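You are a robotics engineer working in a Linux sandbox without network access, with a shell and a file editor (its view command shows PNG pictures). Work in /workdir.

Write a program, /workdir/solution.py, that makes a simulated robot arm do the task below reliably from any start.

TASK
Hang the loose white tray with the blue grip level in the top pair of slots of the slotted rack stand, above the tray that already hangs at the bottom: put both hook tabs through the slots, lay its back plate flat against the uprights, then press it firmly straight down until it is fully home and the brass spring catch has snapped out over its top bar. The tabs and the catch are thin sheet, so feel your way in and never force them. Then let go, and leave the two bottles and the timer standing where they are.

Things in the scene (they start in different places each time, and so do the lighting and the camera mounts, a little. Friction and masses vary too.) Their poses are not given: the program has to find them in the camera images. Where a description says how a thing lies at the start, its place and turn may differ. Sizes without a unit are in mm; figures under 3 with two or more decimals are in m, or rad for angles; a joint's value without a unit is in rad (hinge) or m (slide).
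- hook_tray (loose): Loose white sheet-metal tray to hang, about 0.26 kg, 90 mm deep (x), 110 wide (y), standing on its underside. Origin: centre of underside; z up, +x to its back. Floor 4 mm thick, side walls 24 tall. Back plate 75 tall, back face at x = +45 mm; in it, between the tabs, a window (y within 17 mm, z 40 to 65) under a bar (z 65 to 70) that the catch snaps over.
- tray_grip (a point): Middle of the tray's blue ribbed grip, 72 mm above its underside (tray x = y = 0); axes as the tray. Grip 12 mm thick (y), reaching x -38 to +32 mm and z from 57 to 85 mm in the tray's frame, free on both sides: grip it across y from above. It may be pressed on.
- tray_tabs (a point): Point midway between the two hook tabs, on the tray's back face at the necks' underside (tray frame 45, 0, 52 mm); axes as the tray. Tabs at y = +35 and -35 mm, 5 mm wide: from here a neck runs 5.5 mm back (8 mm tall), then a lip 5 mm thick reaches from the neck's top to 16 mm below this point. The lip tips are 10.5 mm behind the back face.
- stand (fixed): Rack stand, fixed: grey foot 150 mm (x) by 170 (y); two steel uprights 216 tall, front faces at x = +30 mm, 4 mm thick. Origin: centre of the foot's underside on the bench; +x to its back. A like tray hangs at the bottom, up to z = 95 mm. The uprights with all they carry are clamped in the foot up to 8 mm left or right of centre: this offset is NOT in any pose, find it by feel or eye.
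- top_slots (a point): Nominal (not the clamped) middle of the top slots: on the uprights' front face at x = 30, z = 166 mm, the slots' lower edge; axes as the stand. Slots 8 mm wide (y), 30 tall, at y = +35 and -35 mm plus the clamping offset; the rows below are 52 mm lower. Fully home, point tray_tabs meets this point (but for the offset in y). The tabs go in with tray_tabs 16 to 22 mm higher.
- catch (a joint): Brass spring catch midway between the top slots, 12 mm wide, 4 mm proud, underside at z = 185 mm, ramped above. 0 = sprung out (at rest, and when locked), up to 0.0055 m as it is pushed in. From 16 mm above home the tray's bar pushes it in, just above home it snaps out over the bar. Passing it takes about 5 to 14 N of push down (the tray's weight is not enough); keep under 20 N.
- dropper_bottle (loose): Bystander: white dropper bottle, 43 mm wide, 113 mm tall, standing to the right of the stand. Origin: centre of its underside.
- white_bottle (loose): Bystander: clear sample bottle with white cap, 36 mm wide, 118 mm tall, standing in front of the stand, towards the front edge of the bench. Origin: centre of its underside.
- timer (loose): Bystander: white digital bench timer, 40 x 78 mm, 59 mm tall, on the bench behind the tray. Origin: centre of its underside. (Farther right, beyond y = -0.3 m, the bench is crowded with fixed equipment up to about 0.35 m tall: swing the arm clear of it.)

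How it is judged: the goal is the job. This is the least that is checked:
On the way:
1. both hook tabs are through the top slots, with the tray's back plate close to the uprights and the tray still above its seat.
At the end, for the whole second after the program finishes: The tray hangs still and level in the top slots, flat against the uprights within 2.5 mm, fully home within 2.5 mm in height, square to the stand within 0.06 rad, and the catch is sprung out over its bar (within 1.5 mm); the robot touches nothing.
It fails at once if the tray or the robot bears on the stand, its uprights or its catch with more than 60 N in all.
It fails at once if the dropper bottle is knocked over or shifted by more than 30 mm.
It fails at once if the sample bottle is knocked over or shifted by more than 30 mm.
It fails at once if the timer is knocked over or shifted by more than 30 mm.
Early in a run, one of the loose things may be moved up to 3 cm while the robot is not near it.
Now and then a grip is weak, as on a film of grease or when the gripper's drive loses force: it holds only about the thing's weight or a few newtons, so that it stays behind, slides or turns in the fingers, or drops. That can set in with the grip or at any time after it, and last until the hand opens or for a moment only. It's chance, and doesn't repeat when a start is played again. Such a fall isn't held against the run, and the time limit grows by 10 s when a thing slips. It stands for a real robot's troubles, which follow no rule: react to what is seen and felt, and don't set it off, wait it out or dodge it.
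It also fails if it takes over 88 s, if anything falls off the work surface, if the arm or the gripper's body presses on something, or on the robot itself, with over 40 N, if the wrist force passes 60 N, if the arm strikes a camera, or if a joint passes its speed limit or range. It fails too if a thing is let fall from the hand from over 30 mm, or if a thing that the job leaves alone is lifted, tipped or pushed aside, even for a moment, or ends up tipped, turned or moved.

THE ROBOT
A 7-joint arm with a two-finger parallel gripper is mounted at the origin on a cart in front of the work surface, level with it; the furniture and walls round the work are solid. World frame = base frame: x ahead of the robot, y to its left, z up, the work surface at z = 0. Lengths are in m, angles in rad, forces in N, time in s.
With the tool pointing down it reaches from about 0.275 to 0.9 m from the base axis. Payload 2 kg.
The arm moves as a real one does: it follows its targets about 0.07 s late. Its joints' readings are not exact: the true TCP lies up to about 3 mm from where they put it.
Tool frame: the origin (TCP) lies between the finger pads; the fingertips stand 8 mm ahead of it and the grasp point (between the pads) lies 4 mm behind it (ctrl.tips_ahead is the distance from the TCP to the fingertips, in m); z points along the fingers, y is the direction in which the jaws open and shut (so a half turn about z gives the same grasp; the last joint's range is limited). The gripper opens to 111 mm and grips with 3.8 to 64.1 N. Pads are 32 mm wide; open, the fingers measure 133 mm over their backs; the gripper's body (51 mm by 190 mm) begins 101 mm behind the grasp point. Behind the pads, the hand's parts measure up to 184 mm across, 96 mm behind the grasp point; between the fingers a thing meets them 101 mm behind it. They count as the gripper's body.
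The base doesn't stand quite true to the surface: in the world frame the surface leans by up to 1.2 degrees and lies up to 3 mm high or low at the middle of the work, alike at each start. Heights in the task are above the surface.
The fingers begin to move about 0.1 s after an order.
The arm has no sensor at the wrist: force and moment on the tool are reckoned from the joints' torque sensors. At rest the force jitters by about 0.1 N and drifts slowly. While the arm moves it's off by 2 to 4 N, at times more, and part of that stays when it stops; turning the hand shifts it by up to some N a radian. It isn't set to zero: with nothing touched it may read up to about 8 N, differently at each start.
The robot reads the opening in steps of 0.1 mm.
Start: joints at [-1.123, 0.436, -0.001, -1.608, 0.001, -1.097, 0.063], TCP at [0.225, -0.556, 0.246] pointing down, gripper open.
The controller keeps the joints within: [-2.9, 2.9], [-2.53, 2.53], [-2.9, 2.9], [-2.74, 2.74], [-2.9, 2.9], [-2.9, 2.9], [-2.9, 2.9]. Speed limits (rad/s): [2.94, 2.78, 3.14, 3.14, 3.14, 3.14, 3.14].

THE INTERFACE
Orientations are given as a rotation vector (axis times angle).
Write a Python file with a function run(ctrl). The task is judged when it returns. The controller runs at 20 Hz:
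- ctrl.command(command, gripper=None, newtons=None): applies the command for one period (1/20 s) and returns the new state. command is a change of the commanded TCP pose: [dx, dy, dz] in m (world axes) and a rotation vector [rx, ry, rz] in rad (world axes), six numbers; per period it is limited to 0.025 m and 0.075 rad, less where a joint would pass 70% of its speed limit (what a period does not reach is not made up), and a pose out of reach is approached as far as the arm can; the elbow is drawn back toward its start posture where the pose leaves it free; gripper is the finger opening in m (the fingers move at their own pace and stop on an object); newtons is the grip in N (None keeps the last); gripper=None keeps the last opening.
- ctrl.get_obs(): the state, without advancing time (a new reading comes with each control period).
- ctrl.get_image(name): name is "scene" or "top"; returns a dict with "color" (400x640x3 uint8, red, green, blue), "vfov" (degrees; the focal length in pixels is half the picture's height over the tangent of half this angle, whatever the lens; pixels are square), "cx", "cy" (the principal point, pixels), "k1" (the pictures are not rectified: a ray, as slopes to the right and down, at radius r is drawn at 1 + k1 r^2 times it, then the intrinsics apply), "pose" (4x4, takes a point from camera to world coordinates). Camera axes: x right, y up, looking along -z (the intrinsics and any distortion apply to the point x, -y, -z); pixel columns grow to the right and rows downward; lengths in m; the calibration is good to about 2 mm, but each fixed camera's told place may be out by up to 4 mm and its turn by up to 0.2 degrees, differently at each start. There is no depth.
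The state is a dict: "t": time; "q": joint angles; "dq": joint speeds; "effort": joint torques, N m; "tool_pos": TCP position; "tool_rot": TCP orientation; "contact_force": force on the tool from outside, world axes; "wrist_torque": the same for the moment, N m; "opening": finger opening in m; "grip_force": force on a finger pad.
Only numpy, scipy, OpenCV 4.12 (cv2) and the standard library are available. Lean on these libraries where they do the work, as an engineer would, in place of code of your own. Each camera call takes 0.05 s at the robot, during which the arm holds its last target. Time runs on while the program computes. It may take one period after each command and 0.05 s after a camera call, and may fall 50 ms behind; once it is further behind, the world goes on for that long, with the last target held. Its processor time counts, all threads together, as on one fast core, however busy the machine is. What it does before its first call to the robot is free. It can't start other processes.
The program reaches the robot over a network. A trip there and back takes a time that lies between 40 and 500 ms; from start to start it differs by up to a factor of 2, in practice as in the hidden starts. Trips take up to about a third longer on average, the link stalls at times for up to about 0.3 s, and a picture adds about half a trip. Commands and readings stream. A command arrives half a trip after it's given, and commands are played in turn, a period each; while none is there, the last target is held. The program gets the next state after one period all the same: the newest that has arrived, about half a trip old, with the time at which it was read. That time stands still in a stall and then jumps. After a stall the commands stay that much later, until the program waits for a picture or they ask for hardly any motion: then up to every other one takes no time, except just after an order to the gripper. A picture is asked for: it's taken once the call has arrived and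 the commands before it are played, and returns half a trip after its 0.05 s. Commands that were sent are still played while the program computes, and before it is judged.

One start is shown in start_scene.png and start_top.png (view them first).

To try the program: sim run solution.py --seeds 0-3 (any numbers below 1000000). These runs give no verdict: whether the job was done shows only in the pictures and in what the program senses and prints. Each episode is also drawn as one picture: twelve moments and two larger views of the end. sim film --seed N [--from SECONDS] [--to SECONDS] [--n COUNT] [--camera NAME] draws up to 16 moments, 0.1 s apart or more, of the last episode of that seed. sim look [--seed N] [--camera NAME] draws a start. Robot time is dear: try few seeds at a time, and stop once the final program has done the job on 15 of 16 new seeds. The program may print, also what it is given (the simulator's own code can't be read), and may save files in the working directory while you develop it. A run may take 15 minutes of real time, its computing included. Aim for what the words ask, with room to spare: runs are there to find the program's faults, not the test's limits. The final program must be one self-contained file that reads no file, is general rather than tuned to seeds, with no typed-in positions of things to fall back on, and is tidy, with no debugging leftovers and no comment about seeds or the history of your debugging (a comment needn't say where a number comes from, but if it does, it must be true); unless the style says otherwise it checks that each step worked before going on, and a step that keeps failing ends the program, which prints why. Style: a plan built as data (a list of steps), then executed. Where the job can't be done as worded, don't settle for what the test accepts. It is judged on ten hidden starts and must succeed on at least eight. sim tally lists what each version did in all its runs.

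View /workdir/start_scene.png

View /workdir/start_top.png

```bash
cd /workdir; ls -la; sim --help; sim run --help; sim film --help; sim look --help; nproc; python3 -V
```

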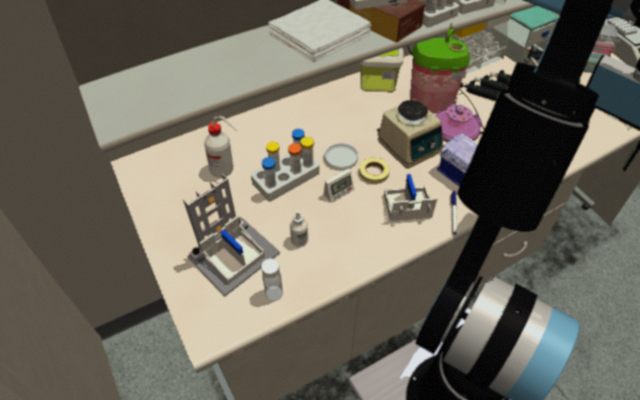

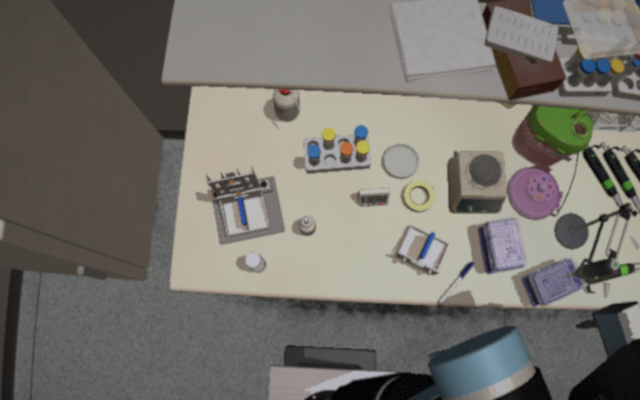

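```text
total 736
drwxr-xr-x  3 agent agent   4096 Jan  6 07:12 .
drwxr-xr-x 23 root  root    4096 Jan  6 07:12 ..
drwxr-xr-x  2 agent agent   4096 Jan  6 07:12 pics
-rw-r--r--  1 agent agent 381477 Jan  1  1970 start_scene.png
-rw-r--r--  1 agent agent 356156 Jan  1  1970 start_top.png
usage: sim [-h] {run,look,film,tally} ...

positional arguments:
  {run,look,film,tally}

options:
  -h, --help            show this help message and exit
usage: sim run [-h] [--seeds SEEDS] [--film] program

positional arguments:
  program

options:
  -h, --help     show this help message and exit
  --seeds SEEDS
  --film
usage: sim film [-h] [--seed SEED] [--from START] [--to STOP] [--n N]
                [--camera CAMERA]

options:
  -h, --help       show this help message and exit
  --seed SEED
  --from START
  --to STOP
  --n N
  --camera CAMERA
usage: sim look [-h] [--seed SEED] [--camera CAMERA]

options:
  -h, --help       show this help message and exit
  --seed SEED
  --camera CAMERA
4
Python 3.13.15
```

```bash
cd /workdir; mkdir -p data; cat > cap.py <<'E'
import numpy as np, pickle, time
def run(ctrl):
    o=ctrl.get_obs(); print(o); print([a for a in dir(ctrl) if not a.startswith('_')], ctrl.tips_ahead)
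    d={}
    for n in ('scene','top'):
        d[n]=[ctrl.get_image(n) for i in range(2)]
        print(ctrl.get_obs()['t'],{k:v for k,v in d[n][0].items() if k!='color'})
    pickle.dump(d,open('data/cap_%d.pkl'%(time.time()*1000),'wb'))
E
sim run cap.py --seeds 0-5; ls data pics
```

```text
seed 0: ran (2.53 s)
  peaks (forces smoothed over 0.04 s; joint_speed as a share of its limit): {'wrist_N': 0.02, 'joint_speed': 0.0}
  printed:
    {'t': 0.0, 'q': array([-1.12261282e+00,  4.36971956e-01, -1.13077294e-03, -1.60822754e+00,
            7.14466791e-04, -1.09712569e+00,  6.30051252e-02]), 'dq': array([-0.00095915, -0.00045549, -0.0009786 ,  0.00059131,  0.00029033,
            0.00088014,  0.00015869]), 'effort': array([ -1.63256789, -42.24763901,  -3.80795554,  17.98887341,
            -1.58696805,   0.61245233,   0.1353298 ]), 'tool_pos': array([ 0.22473917, -0.55626326,  0.24605079]), 'tool_rot': array([-2.60395157e+00,  1.75666199e+00,  8.67182288e-04]), 'contact_force': array([ 2.18695564,  2.96394476, -4.88554604]), 'wrist_torque': array([ 0.48407292, -0.14340766,  0.12830269]), 'grip_force': 0.0, 'opening': 0.11114199999999999}
    ['MotionError', 'command', 'get_image', 'get_obs', 'tips_ahead'] 0.008
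    0.5417 {'vfov': 43.947141454942816, 'cx': 319.1461112973835, 'cy': 201.3123068243533, 'k1': -0.14309232168467673, 'pose': array([[-0.52361716,  0.65357294, -0.54650479, -0.11294073],
           [-0.85189994, -0.4088704 ,  0.32724837,  0.39488626],
           [-0.00956895,  0.63692025,  0.7708703 ,  0.96265801],
           [ 0.        ,  0.        ,  0.        ,  1.        ]])}
    1.1333 {'vfov': 39.78337006503761, 'cx': 327.65216009117944, 'cy': 209.28498318526886, 'k1': -0.19840887176840497, 'pose': array([[-0.0031985 ,  0.98109435, -0.19350362,  0.26552427],
           [-0.99996924, -0.00175212,  0.0076454 ,  0.07471134],
           [ 0.00716181,  0.19352212,  0.98106977,  1.4056333 ],
           [ 0.        ,  0.        ,  0.        ,  1.        ]])}
seed 1: ran (2.42 s)
  peaks (forces smoothed over 0.04 s; joint_speed as a share of its limit): {'wrist_N': 0.02, 'joint_speed': 0.0}
  printed:
    {'t': 0.0, 'q': array([-1.12260944e+00,  4.36975051e-01, -1.13548402e-03, -1.60823090e+00,
            7.15421066e-04, -1.09711676e+00,  6.29984481e-02]), 'dq': array([-8.18270712e-04, -9.77021396e-05,  8.59478550e-04,  1.42475697e-03,
            4.11266370e-04,  1.48856256e-04,  4.34698766e-04]), 'effort': array([ 1.17703497e+00, -4.04767927e+01, -1.63615384e+00,  1.45850028e+01,
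           -4.86056376e-01, -4.56630408e-01, -1.22202936e-02]), 'tool_pos': array([ 0.22473913, -0.55626401,  0.24604789]), 'tool_rot': array([-2.60395813e+00,  1.75665629e+00,  8.64734665e-04]), 'contact_force': array([ 0.09896967, -3.70927886, -1.28364625]), 'wrist_torque': array([ 0.01520883, -0.00126995, -0.01376276]), 'grip_force': 0.0, 'opening': 0.11114199999999999}
    ['MotionError', 'command', 'get_image', 'get_obs', 'tips_ahead'] 0.008
    0.475 {'vfov': 43.947141454942816, 'cx': 319.1461112973835, 'cy': 201.3123068243533, 'k1': -0.14309232168467673, 'pose': array([[-0.48012005,  0.67384203, -0.56162412, -0.09760118],
           [-0.87718951, -0.36528532,  0.31161708,  0.41271372],
           [ 0.00482764,  0.64226439,  0.76646796,  0.96702043],
           [ 0.        ,  0.        ,  0.        ,  1.        ]])}
    1.0417 {'vfov': 39.78337006503761, 'cx': 327.65216009117944, 'cy': 209.28498318526886, 'k1': -0.19840887176840497, 'pose': array([[-0.01903816,  0.98539262, -0.16923039,  0.26775245],
           [-0.99976036, -0.01693294,  0.01387458,  0.06324857],
           [ 0.01080634,  0.16945398,  0.98547885,  1.40278936],
           [ 0.        ,  0.        ,  0.        ,  1.        ]])}
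seed 2: ran (2.55 s)
  peaks (forces smoothed over 0.04 s; joint_speed as a share of its limit): {'wrist_N': 0.02, 'joint_speed': 0.0}
  printed:
    {'t': 0.0, 'q': array([-1.12260489e+00,  4.36975167e-01, -1.13331135e-03, -1.60822785e+00,
            7.11745760e-04, -1.09711405e+00,  6.30006994e-02]), 'dq': array([ 0.00060483,  0.00028669,  0.00039664, -0.00011105,  0.00029234,
           -0.00034272,  0.00013689]), 'effort': array([  0.586397  , -41.89310294,  -2.19846104,  16.65131621,
            -1.10789035,  -0.11572429,   0.04665061]), 'tool_pos': array([ 0.22474301, -0.55626557,  0.246049  ]), 'tool_rot': array([-2.60396740e+00,  1.75665128e+00,  8.58964820e-04]), 'contact_force': array([-0.17459356, -0.68693735, -4.42781021]), 'wrist_torque': array([ 0.11910429, -0.32918976,  0.04482149]), 'grip_force': 0.0, 'opening': 0.11114199999999999}
    ['MotionError', 'command', 'get_image', 'get_obs', 'tips_ahead'] 0.008
    0.5667 {'vfov': 43.947141454942816, 'cx': 319.1461112973835, 'cy': 201.3123068243533, 'k1': -0.14309232168467673, 'pose': array([[-0.49077767,  0.67390996, -0.55225234, -0.11688503],
           [-0.87123411, -0.37273826,  0.31940149,  0.39303836],
           [ 0.00940227,  0.6378962 ,  0.77006496,  0.97327437],
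           [ 0.        ,  0.        ,  0.        ,  1.        ]])}
    1.1667 {'vfov': 39.78337006503761, 'cx': 327.65216009117944, 'cy': 209.28498318526886, 'k1': -0.19840887176840497, 'pose': array([[-0.0286472 ,  0.98182447, -0.18761677,  0.25247215],
           [-0.999588  , -0.02847246,  0.00362672,  0.05684063],
           [-0.00178111,  0.18764336,  0.98223561,  1.42957851],
           [ 0.        ,  0.        ,  0.        ,  1.        ]])}
seed 3: ran (2.28 s)
  peaks (forces smoothed over 0.04 s; joint_speed as a share of its limit): {'wrist_N': 0.02, 'joint_speed': 0.0}
  printed:
    {'t': 0.0, 'q': array([-1.12260817e+00,  4.36974559e-01, -1.13668539e-03, -1.60822824e+00,
            7.19967648e-04, -1.09711854e+00,  6.30017646e-02]), 'dq': array([ 1.01938999e-04,  4.76830405e-04, -3.70838573e-04,  1.13260335e-04,
           -1.74419836e-04, -1.16862436e-03,  1.12551117e-05]), 'effort': array([ -0.74426819, -38.38215458,  -2.81997848,  14.58345753,
            -0.89441866,  -0.09164817,   0.07635047]), 'tool_pos': array([ 0.22474075, -0.55626396,  0.24604904]), 'tool_rot': array([-2.60395160e+00,  1.75666175e+00,  8.60059190e-04]), 'contact_force': array([1.66765801, 0.58068517, 1.30304232]), 'wrist_torque': array([-0.01822483, -0.11753761,  0.06741275]), 'grip_force': 0.0, 'opening': 0.11114199999999999}
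    ['MotionError', 'command', 'get_image', 'get_obs', 'tips_ahead'] 0.008
    0.4167 {'vfov': 43.947141454942816, 'cx': 319.1461112973835, 'cy': 201.3123068243533, 'k1': -0.14309232168467673, 'pose': array([[-0.46223743,  0.69120205, -0.55549644, -0.10795232],
           [-0.88641025, -0.34266403,  0.31122056,  0.4042871 ],
           [ 0.02476764,  0.63625553,  0.77108071,  0.9772591 ],
           [ 0.        ,  0.        ,  0.        ,  1.        ]])}
    0.925 {'vfov': 39.78337006503761, 'cx': 327.65216009117944, 'cy': 209.28498318526886, 'k1': -0.19840887176840497, 'pose': array([[-1.23981515e-02,  9.84274397e-01, -1.76210659e-01,
             2.67919669e-01],
           [-9.99923130e-01, -1.22290328e-02,  2.04570244e-03,
             5.62617094e-02],
           [-1.41353398e-04,  1.76222477e-01,  9.84350354e-01,
             1.42480431e+00],
           [ 0.00000000e+00,  0.00000000e+00,  0.00000000e+00,
             1.00000000e+00]])}
seed 4: ran (2.47 s)
  peaks (forces smoothed over 0.04 s; joint_speed as a share of its limit): {'wrist_N': 0.02, 'joint_speed': 0.0}
  printed:
    {'t': 0.0, 'q': array([-1.12260864e+00,  4.36975194e-01, -1.13426527e-03, -1.60822553e+00,
            7.16125739e-04, -1.09711877e+00,  6.29944339e-02]), 'dq': array([-2.74287390e-04, -4.84316685e-04, -6.23009454e-04,  8.18521732e-04,
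            1.95079308e-04, -7.75418655e-04,  8.75718245e-06]), 'effort': array([  3.07729111, -39.83970922,   0.55309259,  16.1806938 ,
             0.51566582,   0.30444047,   0.19456833]), 'tool_pos': array([ 0.22474139, -0.55626553,  0.24604972]), 'tool_rot': array([-2.60396358e+00,  1.75664936e+00,  8.59463781e-04]), 'contact_force': array([-4.8165709 , -0.93718792, -1.14979812]), 'wrist_torque': array([-0.17031035,  0.6699159 ,  0.20544163]), 'grip_force': 0.0, 'opening': 0.11114199999999999}
    ['MotionError', 'command', 'get_image', 'get_obs', 'tips_ahead'] 0.008
    0.4833 {'vfov': 43.947141454942816, 'cx': 319.1461112973835, 'cy': 201.3123068243533, 'k1': -0.14309232168467673, 'pose': array([[-0.4982488 ,  0.67491625, -0.54427584, -0.10117747],
           [-0.86692778, -0.3779685 ,  0.32492466,  0.41576109],
           [ 0.01357781,  0.63374117,  0.773426  ,  0.98689546],
           [ 0.        ,  0.        ,  0.        ,  1.        ]])}
    1.0833 {'vfov': 39.78337006503761, 'cx': 327.65216009117944, 'cy': 209.28498318526886, 'k1': -0.19840887176840497, 'pose': array([[-7.27045318e-02,  9.78082695e-01, -1.95110974e-01,
             2.69513333e-01],
           [-9.97353099e-01, -7.11192785e-02,  1.51275676e-02,
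             6.17304992e-02],
           [ 9.19860429e-04,  1.95694377e-01,  9.80664502e-01,
             1.40025696e+00],
           [ 0.00000000e+00,  0.00000000e+00,  0.00000000e+00,
             1.00000000e+00]])}
seed 5: ran (2.81 s)
  peaks (forces smoothed over 0.04 s; joint_speed as a share of its limit): {'wrist_N': 0.02, 'joint_speed': 0.0}
  printed:
    {'t': 0.0, 'q': array([-1.12260792e+00,  4.36971612e-01, -1.13514365e-03, -1.60823339e+00,
            7.16767465e-04, -1.09712301e+00,  6.29934107e-02]), 'dq': array([-0.00046828, -0.00091049,  0.00011225,  0.00057629,  0.00025024,
           -0.00179752, -0.00054982]), 'effort': array([  1.43224925, -39.1274295 ,  -1.11344326,  13.48199931,
            -0.20306403,  -1.44818883,  -0.39121302]), 'tool_pos': array([ 0.2247391 , -0.55626043,  0.24604893]), 'tool_rot': array([-2.60396043e+00,  1.75664599e+00,  8.70847312e-04]), 'contact_force': array([ 0.16267566, -3.29860101, -0.83139835]), 'wrist_torque': array([-1.1558932 ,  0.04476021, -0.39337243]), 'grip_force': 0.0, 'opening': 0.11114199999999999}
    ['MotionError', 'command', 'get_image', 'get_obs', 'tips_ahead'] 0.008
    0.75 {'vfov': 43.947141454942816, 'cx': 319.1461112973835, 'cy': 201.3123068243533, 'k1': -0.14309232168467673, 'pose': array([[-4.89959523e-01,  6.53318478e-01, -5.77160837e-01,
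            -1.06977333e-01],
           [-8.71745085e-01, -3.66878615e-01,  3.24746961e-01,
             4.21293753e-01],
           [ 4.15221632e-04,  6.62249989e-01,  7.49282844e-01,
             9.64553933e-01],
           [ 0.00000000e+00,  0.00000000e+00,  0.00000000e+00,
             1.00000000e+00]])}
    1.3833 {'vfov': 39.78337006503761, 'cx': 327.65216009117944, 'cy': 209.28498318526886, 'k1': -0.19840887176840497, 'pose': array([[-0.03591763,  0.97913974, -0.19998822,  0.24352631],
           [-0.99935085, -0.03463186,  0.009925  ,  0.06245438],
           [ 0.00279199,  0.20021488,  0.97974803,  1.42987017],
           [ 0.        ,  0.        ,  0.        ,  1.        ]])}
6 run
data:
cap_1799219557431.pkl
cap_1799219557552.pkl
cap_1799219557768.pkl
cap_1799219557816.pkl
cap_1799219564019.pkl
cap_1799219564168.pkl

pics:
```

```bash
cd /workdir; cat > dev.py <<'E'
import numpy as np, cv2, pickle, glob
def proj(im,P):
    P=np.atleast_2d(P);T=im['pose'];c=(P-T[:3,3])@T[:3,:3]
    s=np.c_[c[:,0],-c[:,1]]/-c[:,2:];f=200/np.tan(np.radians(im['vfov'])/2)
    return s*(1+im['k1']*(s**2).sum(1))[:,None]*f+[im['cx'],im['cy']]
def back(im,uv,z):
    f=200/np.tan(np.radians(im['vfov'])/2);d=(np.array(uv,float)-[im['cx'],im['cy']])/f;s=d.copy()
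    for i in range(20): s=d/(1+im['k1']*(s@s))
    T=im['pose'];r=T[:3,:3]@[s[0],-s[1],-1];return T[:3,3]+r*(z-T[2,3])/r[2]
def crop(im,P,h=50,k=5):
    u,v=proj(im,P)[0].astype(int)
    c=cv2.getRectSubPix(im['color'],(2*h+1,2*h+1),(float(u),float(v)))
    return cv2.resize(c[...,::-1],None,fx=k,fy=k,interpolation=cv2.INTER_CUBIC)
caps=[pickle.load(open(f,'rb')) for f in sorted(glob.glob('data/cap_*.pkl'))]
E
python3 -c "
from dev import *
for d in caps: print(d['top'][0]['pose'][:3,3], np.std(d['top'][0]['color'].astype(float)-d['top'][1]['color']))
print(back(caps[0]['top'][0],(245,210),0.02),back(caps[0]['top'][0],(425,248),0.04))
cv2.imwrite('a.png',np.vstack([np.hstack([d['scene'][0]['color'],d['top'][0]['color']]) for d in caps[:6]])[...,::-1])
"
```

View /workdir/a.png

```text
[0.26791967 0.05626171 1.42480431] 2.028546974509759
[0.26552427 0.07471134 1.4056333 ] 1.935750889359018
[0.26775245 0.06324857 1.40278936] 2.047753058486708
[0.25247215 0.05684063 1.42957851] 2.077444633494261
[0.26951333 0.0617305  1.40025696] 1.9920460033475265
[0.24352631 0.06245438 1.42987017] 2.1007273684610994
[0.52017587 0.26766413 0.02      ] [ 0.41319102 -0.19181381  0.04      ]
```

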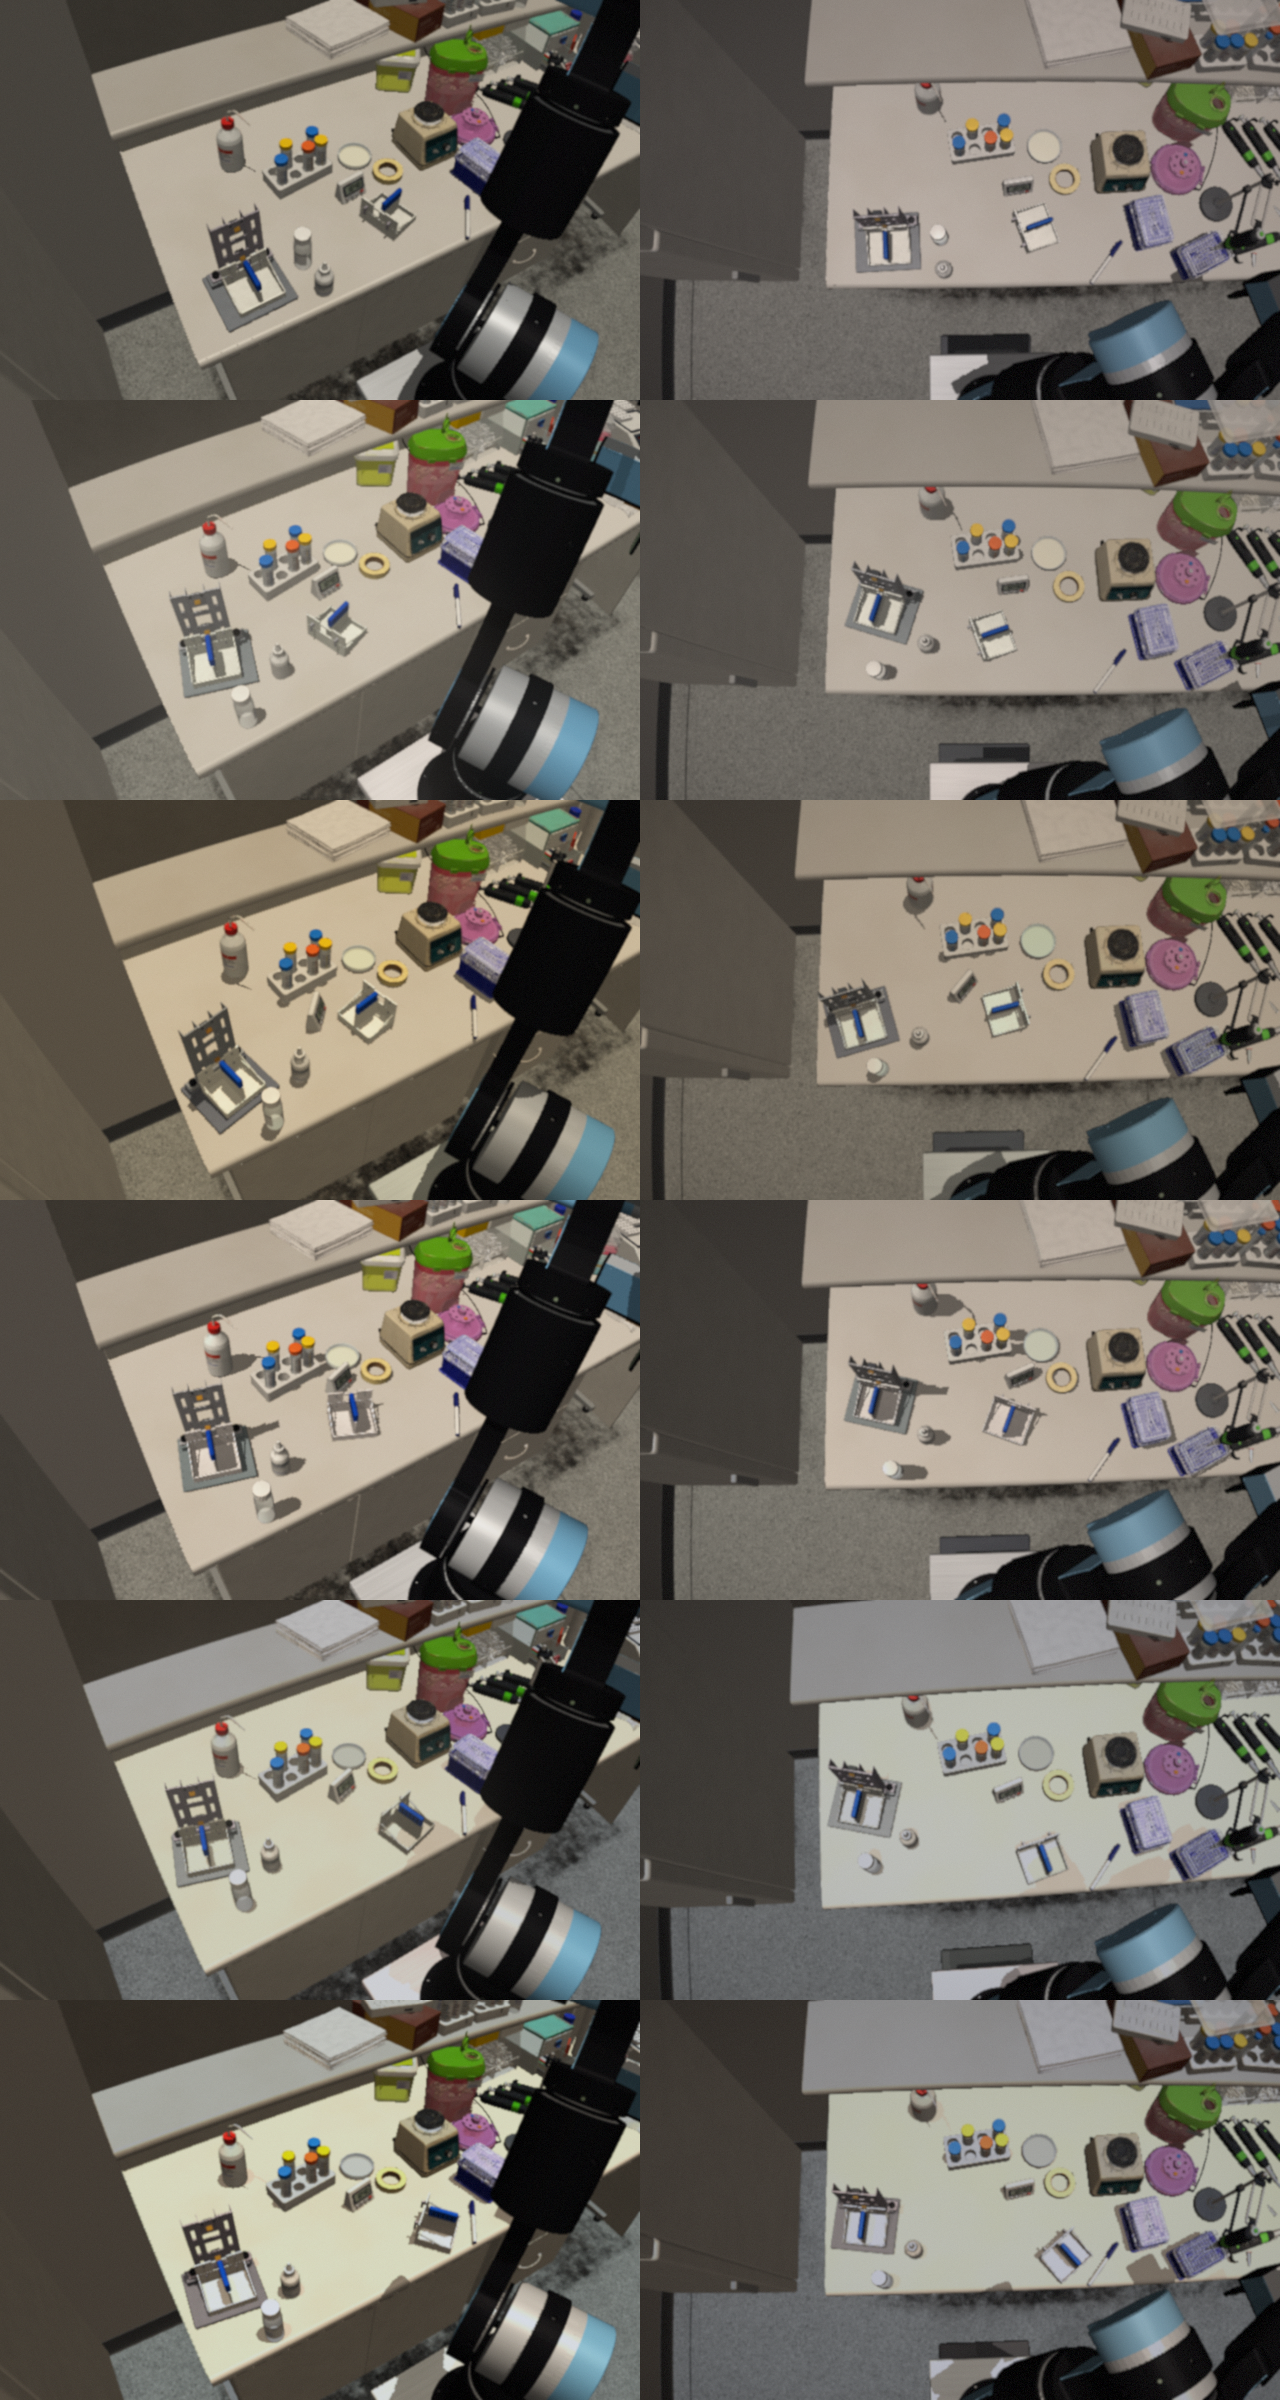

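```bash
cd /workdir; python3 -c "
from dev import *
S=[(248,245),(243,208),(220,225),(238,200),(222,205),(224,222)]
T=[(395,228),(353,235),(367,210),(370,220),(402,258),(423,250)]
for nm,L,z,h in (('s',S,0.09,52),('t',T,0.04,40)):
  rows=[]
  for d,uv in zip(caps,L):
    P=back(d['top'][0],uv,0.04);print(P);P[2]=z
    for n in d: d[n][0]['color']=((d[n][0]['color'].astype(float)+d[n][1]['color'])/2).astype(np.uint8)
    k=520/(2*h+1)
    rows.append(np.vstack([crop(d[n][0],P,h if nm=='t' or n=='top' else h+14,520/(2*(h if nm=='t' or n=='top' else h+14)+1)) for n in ('scene','top')]))
  cv2.imwrite(nm+'.png',np.vstack([np.hstack(rows[:3]),np.hstack(rows[3:])]))
"
```

View /workdir/s.png

View /workdir/t.png

```text
[0.42658104 0.25591388 0.04      ]
[0.53857216 0.2781091  0.04      ]
[0.46649017 0.31433641 0.04      ]
[0.54900581 0.2824174  0.04      ]
[0.5705764  0.30670306 0.04      ]
[0.50330049 0.31594728 0.04      ]
[ 0.4654461  -0.11692231  0.04      ]
[0.46928256 0.00094938 0.04      ]
[ 0.49826438 -0.05449075  0.04      ]
[ 0.48692534 -0.05555231  0.04      ]
[ 0.40396117 -0.13412254  0.04      ]
[ 0.41285094 -0.19056202  0.04      ]
```

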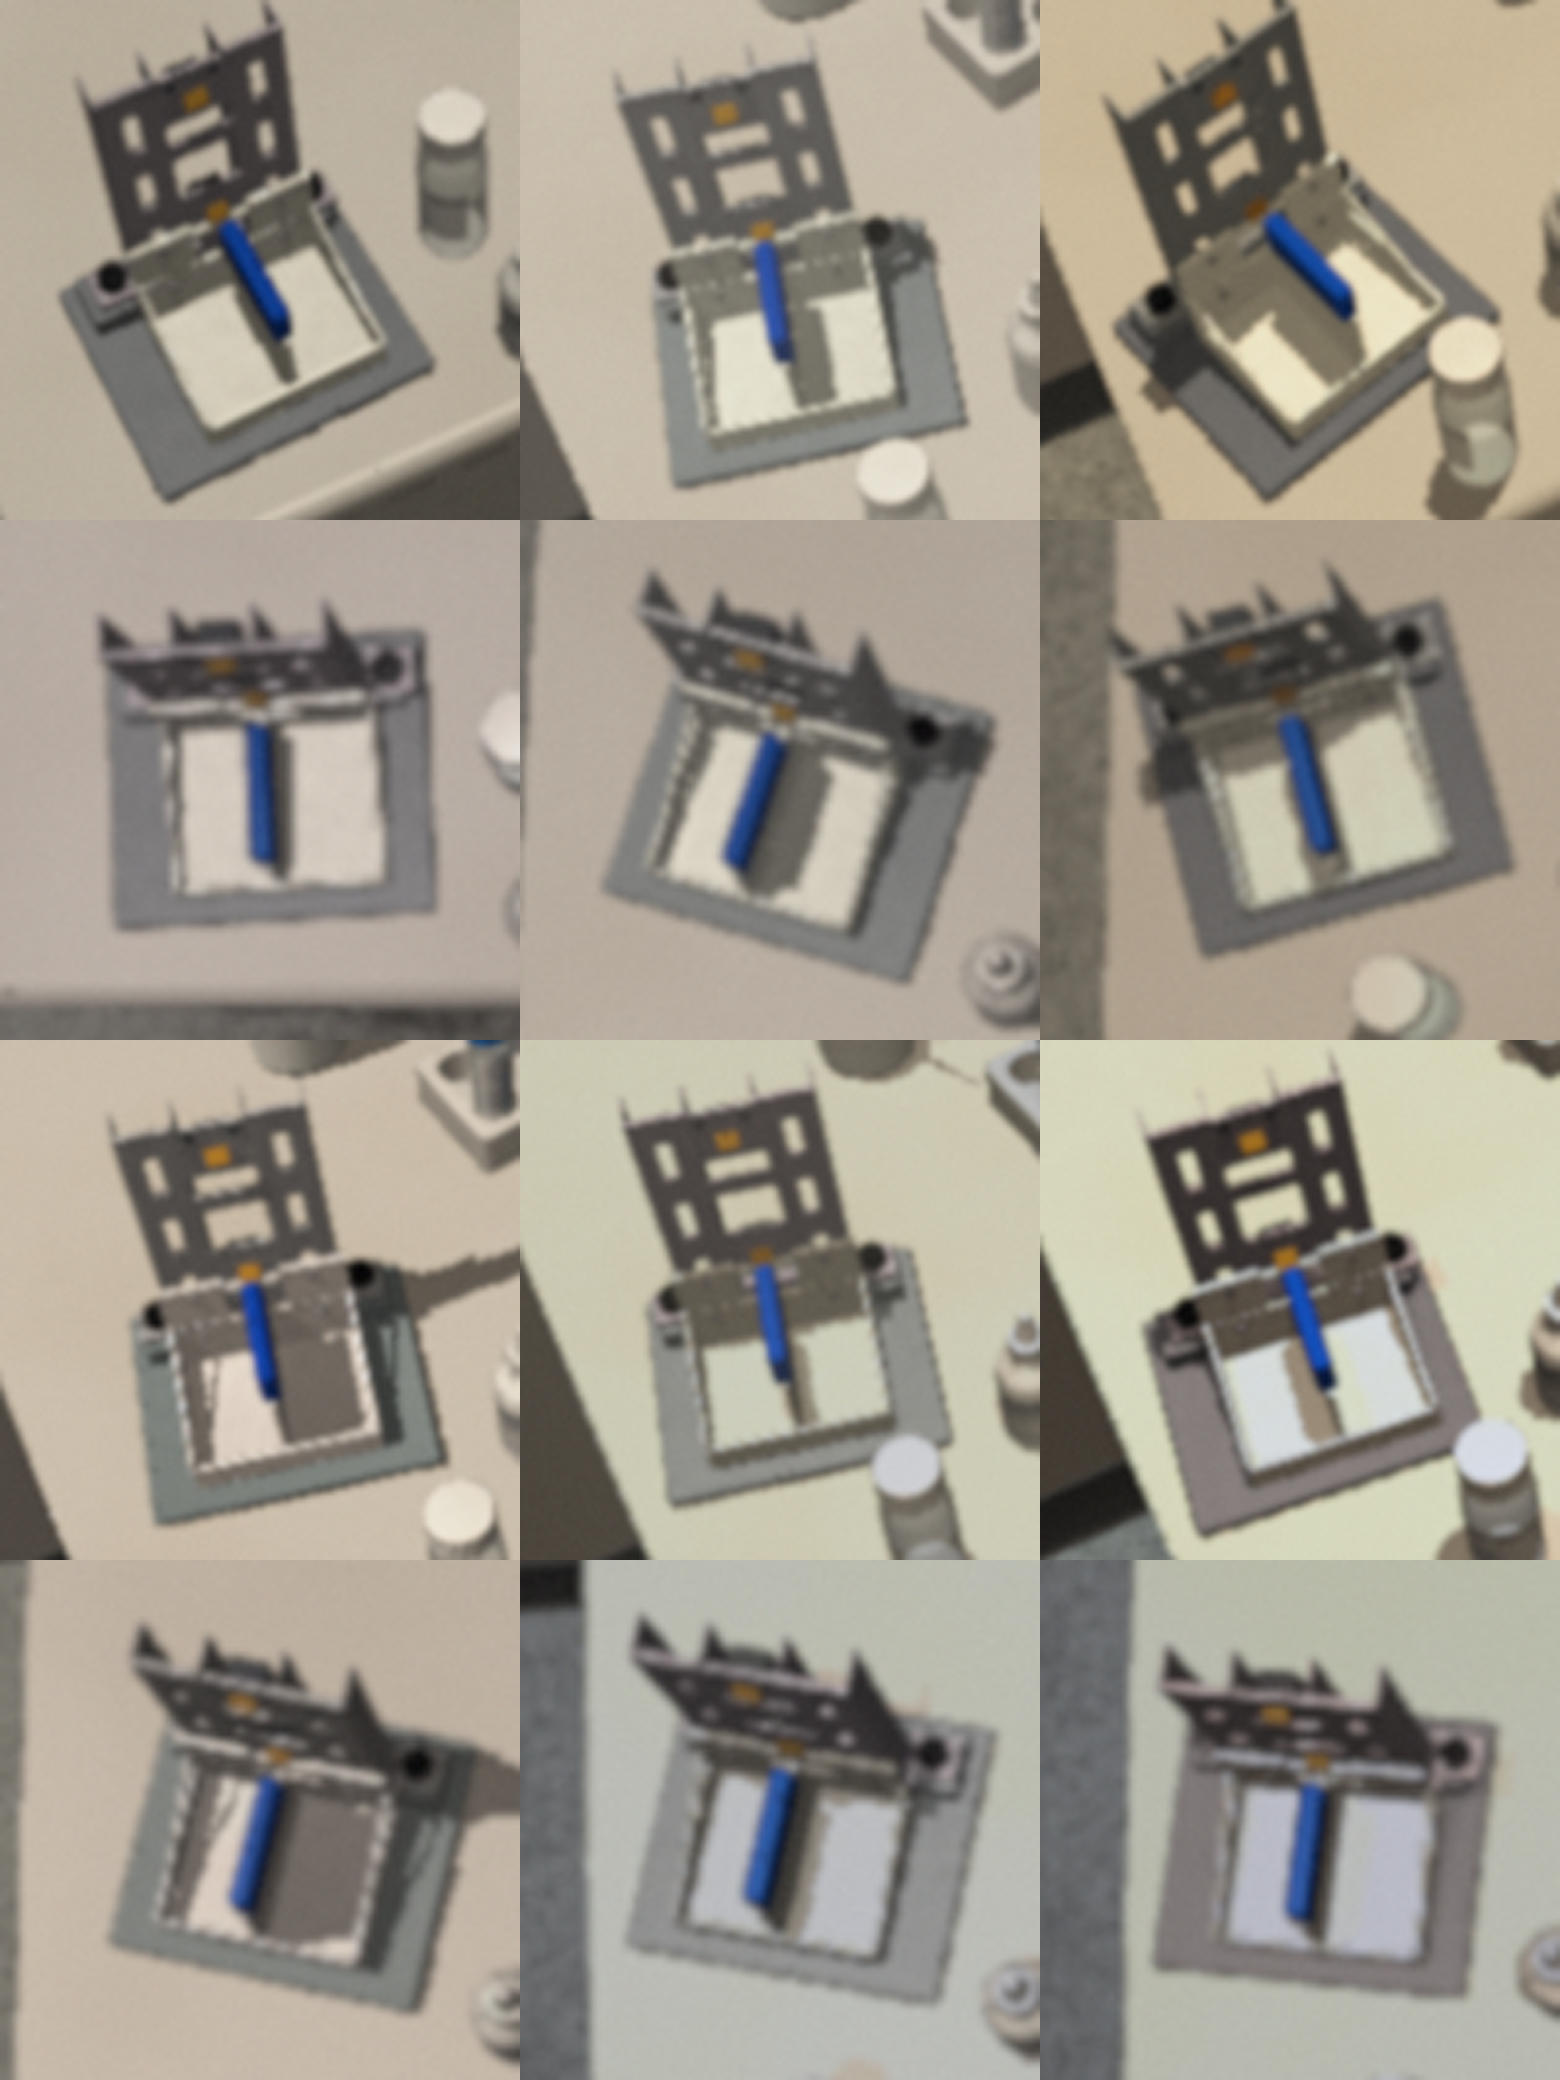

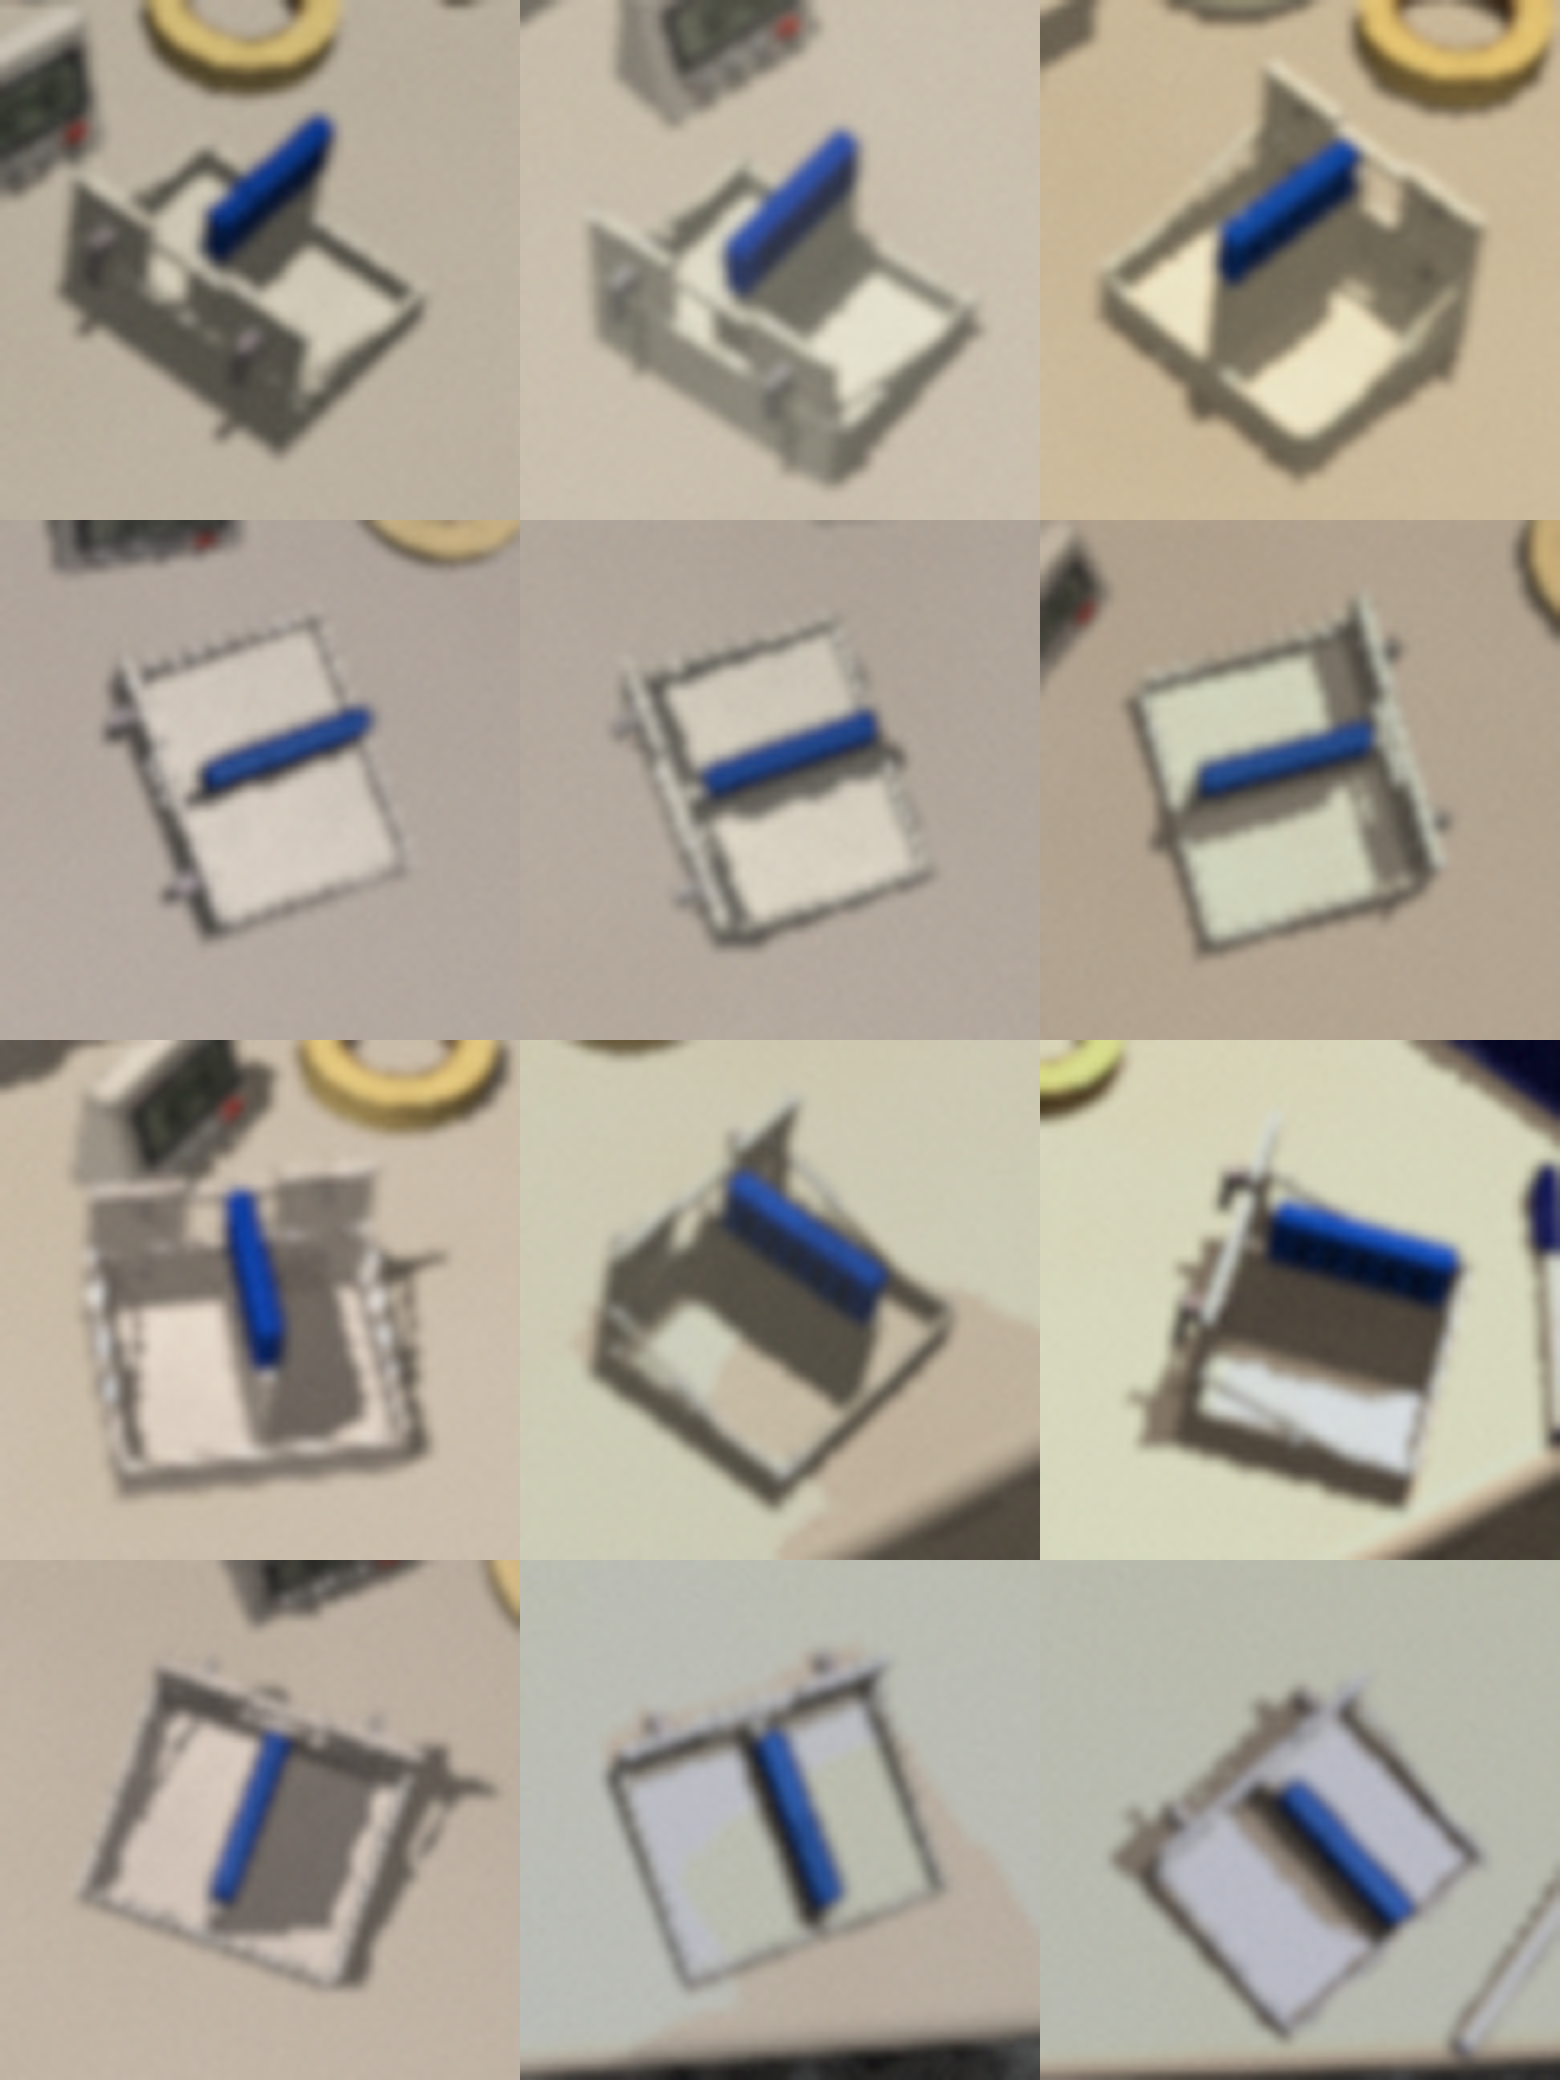

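```bash
cd /workdir; cat > vis.py <<'E'
import cv2
import numpy as np
from scipy.spatial.transform import Rotation as Rot

MM = 1e-3

def mirrored(name, x, y, z):
    return [(name, x, y, z), (name, x, (-y[1], -y[0]), z)]

def shifted(boxes, prefix, d):
    return [(prefix + n, *[(a + k, b + k) for (a, b), k in zip(s, d)]) for n, *s in boxes]

TRAY = [
    ("floor", (-42, 41), (-52, 52), (0, 4)),
    ("front", (-45, -42), (-55, 55), (0, 14)),
    ("left", (-42, 41), (52, 55), (0, 24)),
    ("right", (-42, 41), (-55, -52), (0, 24)),
    ("back", (41, 45), (-17, 17), (0, 40)),
    ("back", (41, 45), (-17, 17), (65, 70)),
    *mirrored("back", (41, 45), (17, 55), (0, 75)),
    *mirrored("tab", (45, 50.5), (32.5, 37.5), (52, 60)),
    *mirrored("tab", (50.5, 55.5), (32.5, 37.5), (36, 60)),
    ("web", (-36, 30), (-2, 2), (4, 57)),
    ("grip", (-38, 32), (-6, 6), (57, 85)),
]
RACK = [
    *mirrored("plate", (30, 34), (17, 31), (10, 216)),
    *mirrored("plate", (30, 34), (39, 53), (10, 216)),
    *[b for z in ((10, 62), (92, 114), (144, 166), (196, 216)) for b in mirrored("plate", (30, 34), (31, 39), z)],
    ("plate", (30, 34), (-17, 17), (178, 216)),
    ("catch", (26, 30), (-6, 6), (185, 195)),
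    ("catch", (26, 30), (-6, 6), (81, 91)),
    *shifted(TRAY, "low ", (-15, 0, 10)),
]
FOOT = [("foot", (-75, 75), (-85, 85), (0, 8))]

class Camera:
    def __init__(self, shot):
        self.image = shot["color"].astype(np.float32)
        f = 0.5 * self.image.shape[0] / np.tan(np.radians(shot["vfov"]) / 2)
        self.K = np.array([[f, 0, shot["cx"]], [0, f, shot["cy"]], [0, 0, 1]])
        self.k1 = shot["k1"]
        self.R = shot["pose"][:3, :3] * [1, -1, -1]
        self.origin = shot["pose"][:3, 3]

    def project(self, points):
        c = (points - self.origin) @ self.R
        s = c[..., :2] / c[..., 2:]
        return s * (1 + self.k1 * (s ** 2).sum(-1, keepdims=True)) * self.K[0, 0] + self.K[:2, 2]

    def rays(self, pixels):
        s = cv2.undistortPoints(np.float64(pixels).reshape(-1, 1, 2), self.K, np.array([self.k1, 0, 0, 0]))[:, 0]
        return (np.c_[s, np.ones(len(s))] @ self.R.T).reshape(*np.shape(pixels)[:-1], 3)

    def at_height(self, pixels, z):
        r = self.rays(pixels)
        return self.origin + r * (z - self.origin[2]) / r[..., 2:]
E
cat > t1.py <<'E'
from dev import *
from vis import *
def blue(img):
    r,g,b=np.moveaxis(img,-1,0)
    return (b-r)/(b+r+20)
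out=[]
for d in caps:
    out.append(np.hstack([np.clip(blue(Camera(d[n][0]).image)*400,0,255)[50:330,150:520] for n in d]))
cv2.imwrite('a.png',np.vstack([np.hstack(out[i:i+2]) for i in (0,2,4)]))
for d in caps:
  for nme in ('top',):
    c=Camera(d[nme][0]);m=(blue(c.image)>.3).astype(np.uint8)
    n,l,st,ce=cv2.connectedComponentsWithStats(m)
    for i in range(1,n):
        if st[i,4]<40: continue
        v,u=np.nonzero(l==i);P=c.at_height(np.c_[u,v],.08)[:,:2]
        print(P.mean(0).round(3),(np.sqrt(12*np.linalg.eigvalsh(np.cov(P.T)))*1000).round(),np.median(c.image[v,u],0))
    print()
E
python3 t1.py
```

View /workdir/a.png

```text
[ 0.984 -0.693] [36. 89.] [ 39.  80. 125.]
[ 0.74  -0.041] [26. 28.] [ 52. 100. 155.]
[0.682 0.075] [25. 29.] [ 55. 101. 154.]
[ 0.471 -0.122] [ 9. 64.] [ 43.  73. 133.]
[0.422 0.257] [ 9. 63.] [ 39.   69.  127.5]
[ 0.36  -0.478] [ 7. 71.] [15. 16. 44.]

[ 0.987 -0.698] [36. 90.] [ 40.  81. 123.]
[ 0.742 -0.039] [25. 29.] [ 50.  99. 149.]
[0.685 0.077] [24. 29.] [ 54.  99. 148.]
[0.531 0.292] [11. 64.] [ 32.   62.  121.5]
[ 0.473 -0.002] [10. 63.] [ 35.  68. 132.]
[ 0.361 -0.473] [ 6. 66.] [17. 19. 51.]

[ 0.979 -0.687] [35. 88.] [ 39.  81. 117.]
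[ 0.736 -0.034] [24. 28.] [ 49.5  97.  141. ]
[0.679 0.082] [23. 29.] [ 53.  98. 140.]
[ 0.499 -0.046] [10. 66.] [ 37.  73. 131.]
[0.466 0.313] [11. 66.] [ 38.5  73.  128. ]
[ 0.359 -0.466] [ 6. 64.] [13.  15.  39.5]

[ 1.045 -0.891] [14. 39.] [ 39.   78.  116.5]
[ 0.989 -0.688] [36. 88.] [ 42.  87. 131.]
[ 0.744 -0.037] [26. 29.] [ 54. 106. 159.]
[0.686 0.078] [24. 30.] [ 58. 106. 157.]
[0.541 0.287] [11. 65.] [ 35.  63. 122.]
[ 0.484 -0.049] [ 7. 67.] [ 45.5  74.5 143. ]
[ 0.361 -0.474] [ 5. 65.] [21. 23. 58.]

[ 1.011 -0.9  ] [28. 89.] [ 36.  77. 126.]
[ 0.974 -0.693] [37. 90.] [ 37.  80. 133.]
[ 0.734 -0.038] [26. 29.] [ 59. 118. 178.]
[0.677 0.078] [25. 30.] [ 64. 118. 176.]
[0.566 0.314] [12. 65.] [ 38.  77. 143.]
[ 0.4   -0.135] [11. 64.] [ 39.   77.5 141.5]
[ 0.355 -0.47 ] [ 6. 63.] [11. 12. 35.]

[ 1.114 -0.58 ] [13. 83.] [ 49.  75. 115.]
[ 1.02  -0.894] [24. 87.] [ 36.   75.  122.5]
[ 0.983 -0.689] [38. 89.] [ 37.  79. 132.]
[ 0.737 -0.038] [25. 30.] [ 59. 115. 170.]
[0.681 0.077] [25. 30.] [ 63.  115.5 169. ]
[0.489 0.315] [12. 65.] [ 42.5  79.  147. ]
[ 0.396 -0.2  ] [12. 65.] [ 46.   81.  146.5]

[ WARN:0@0.242] global loadsave.cpp:1063 imwrite_ Unsupported depth image for selected encoder is fallbacked to CV_8U.
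```

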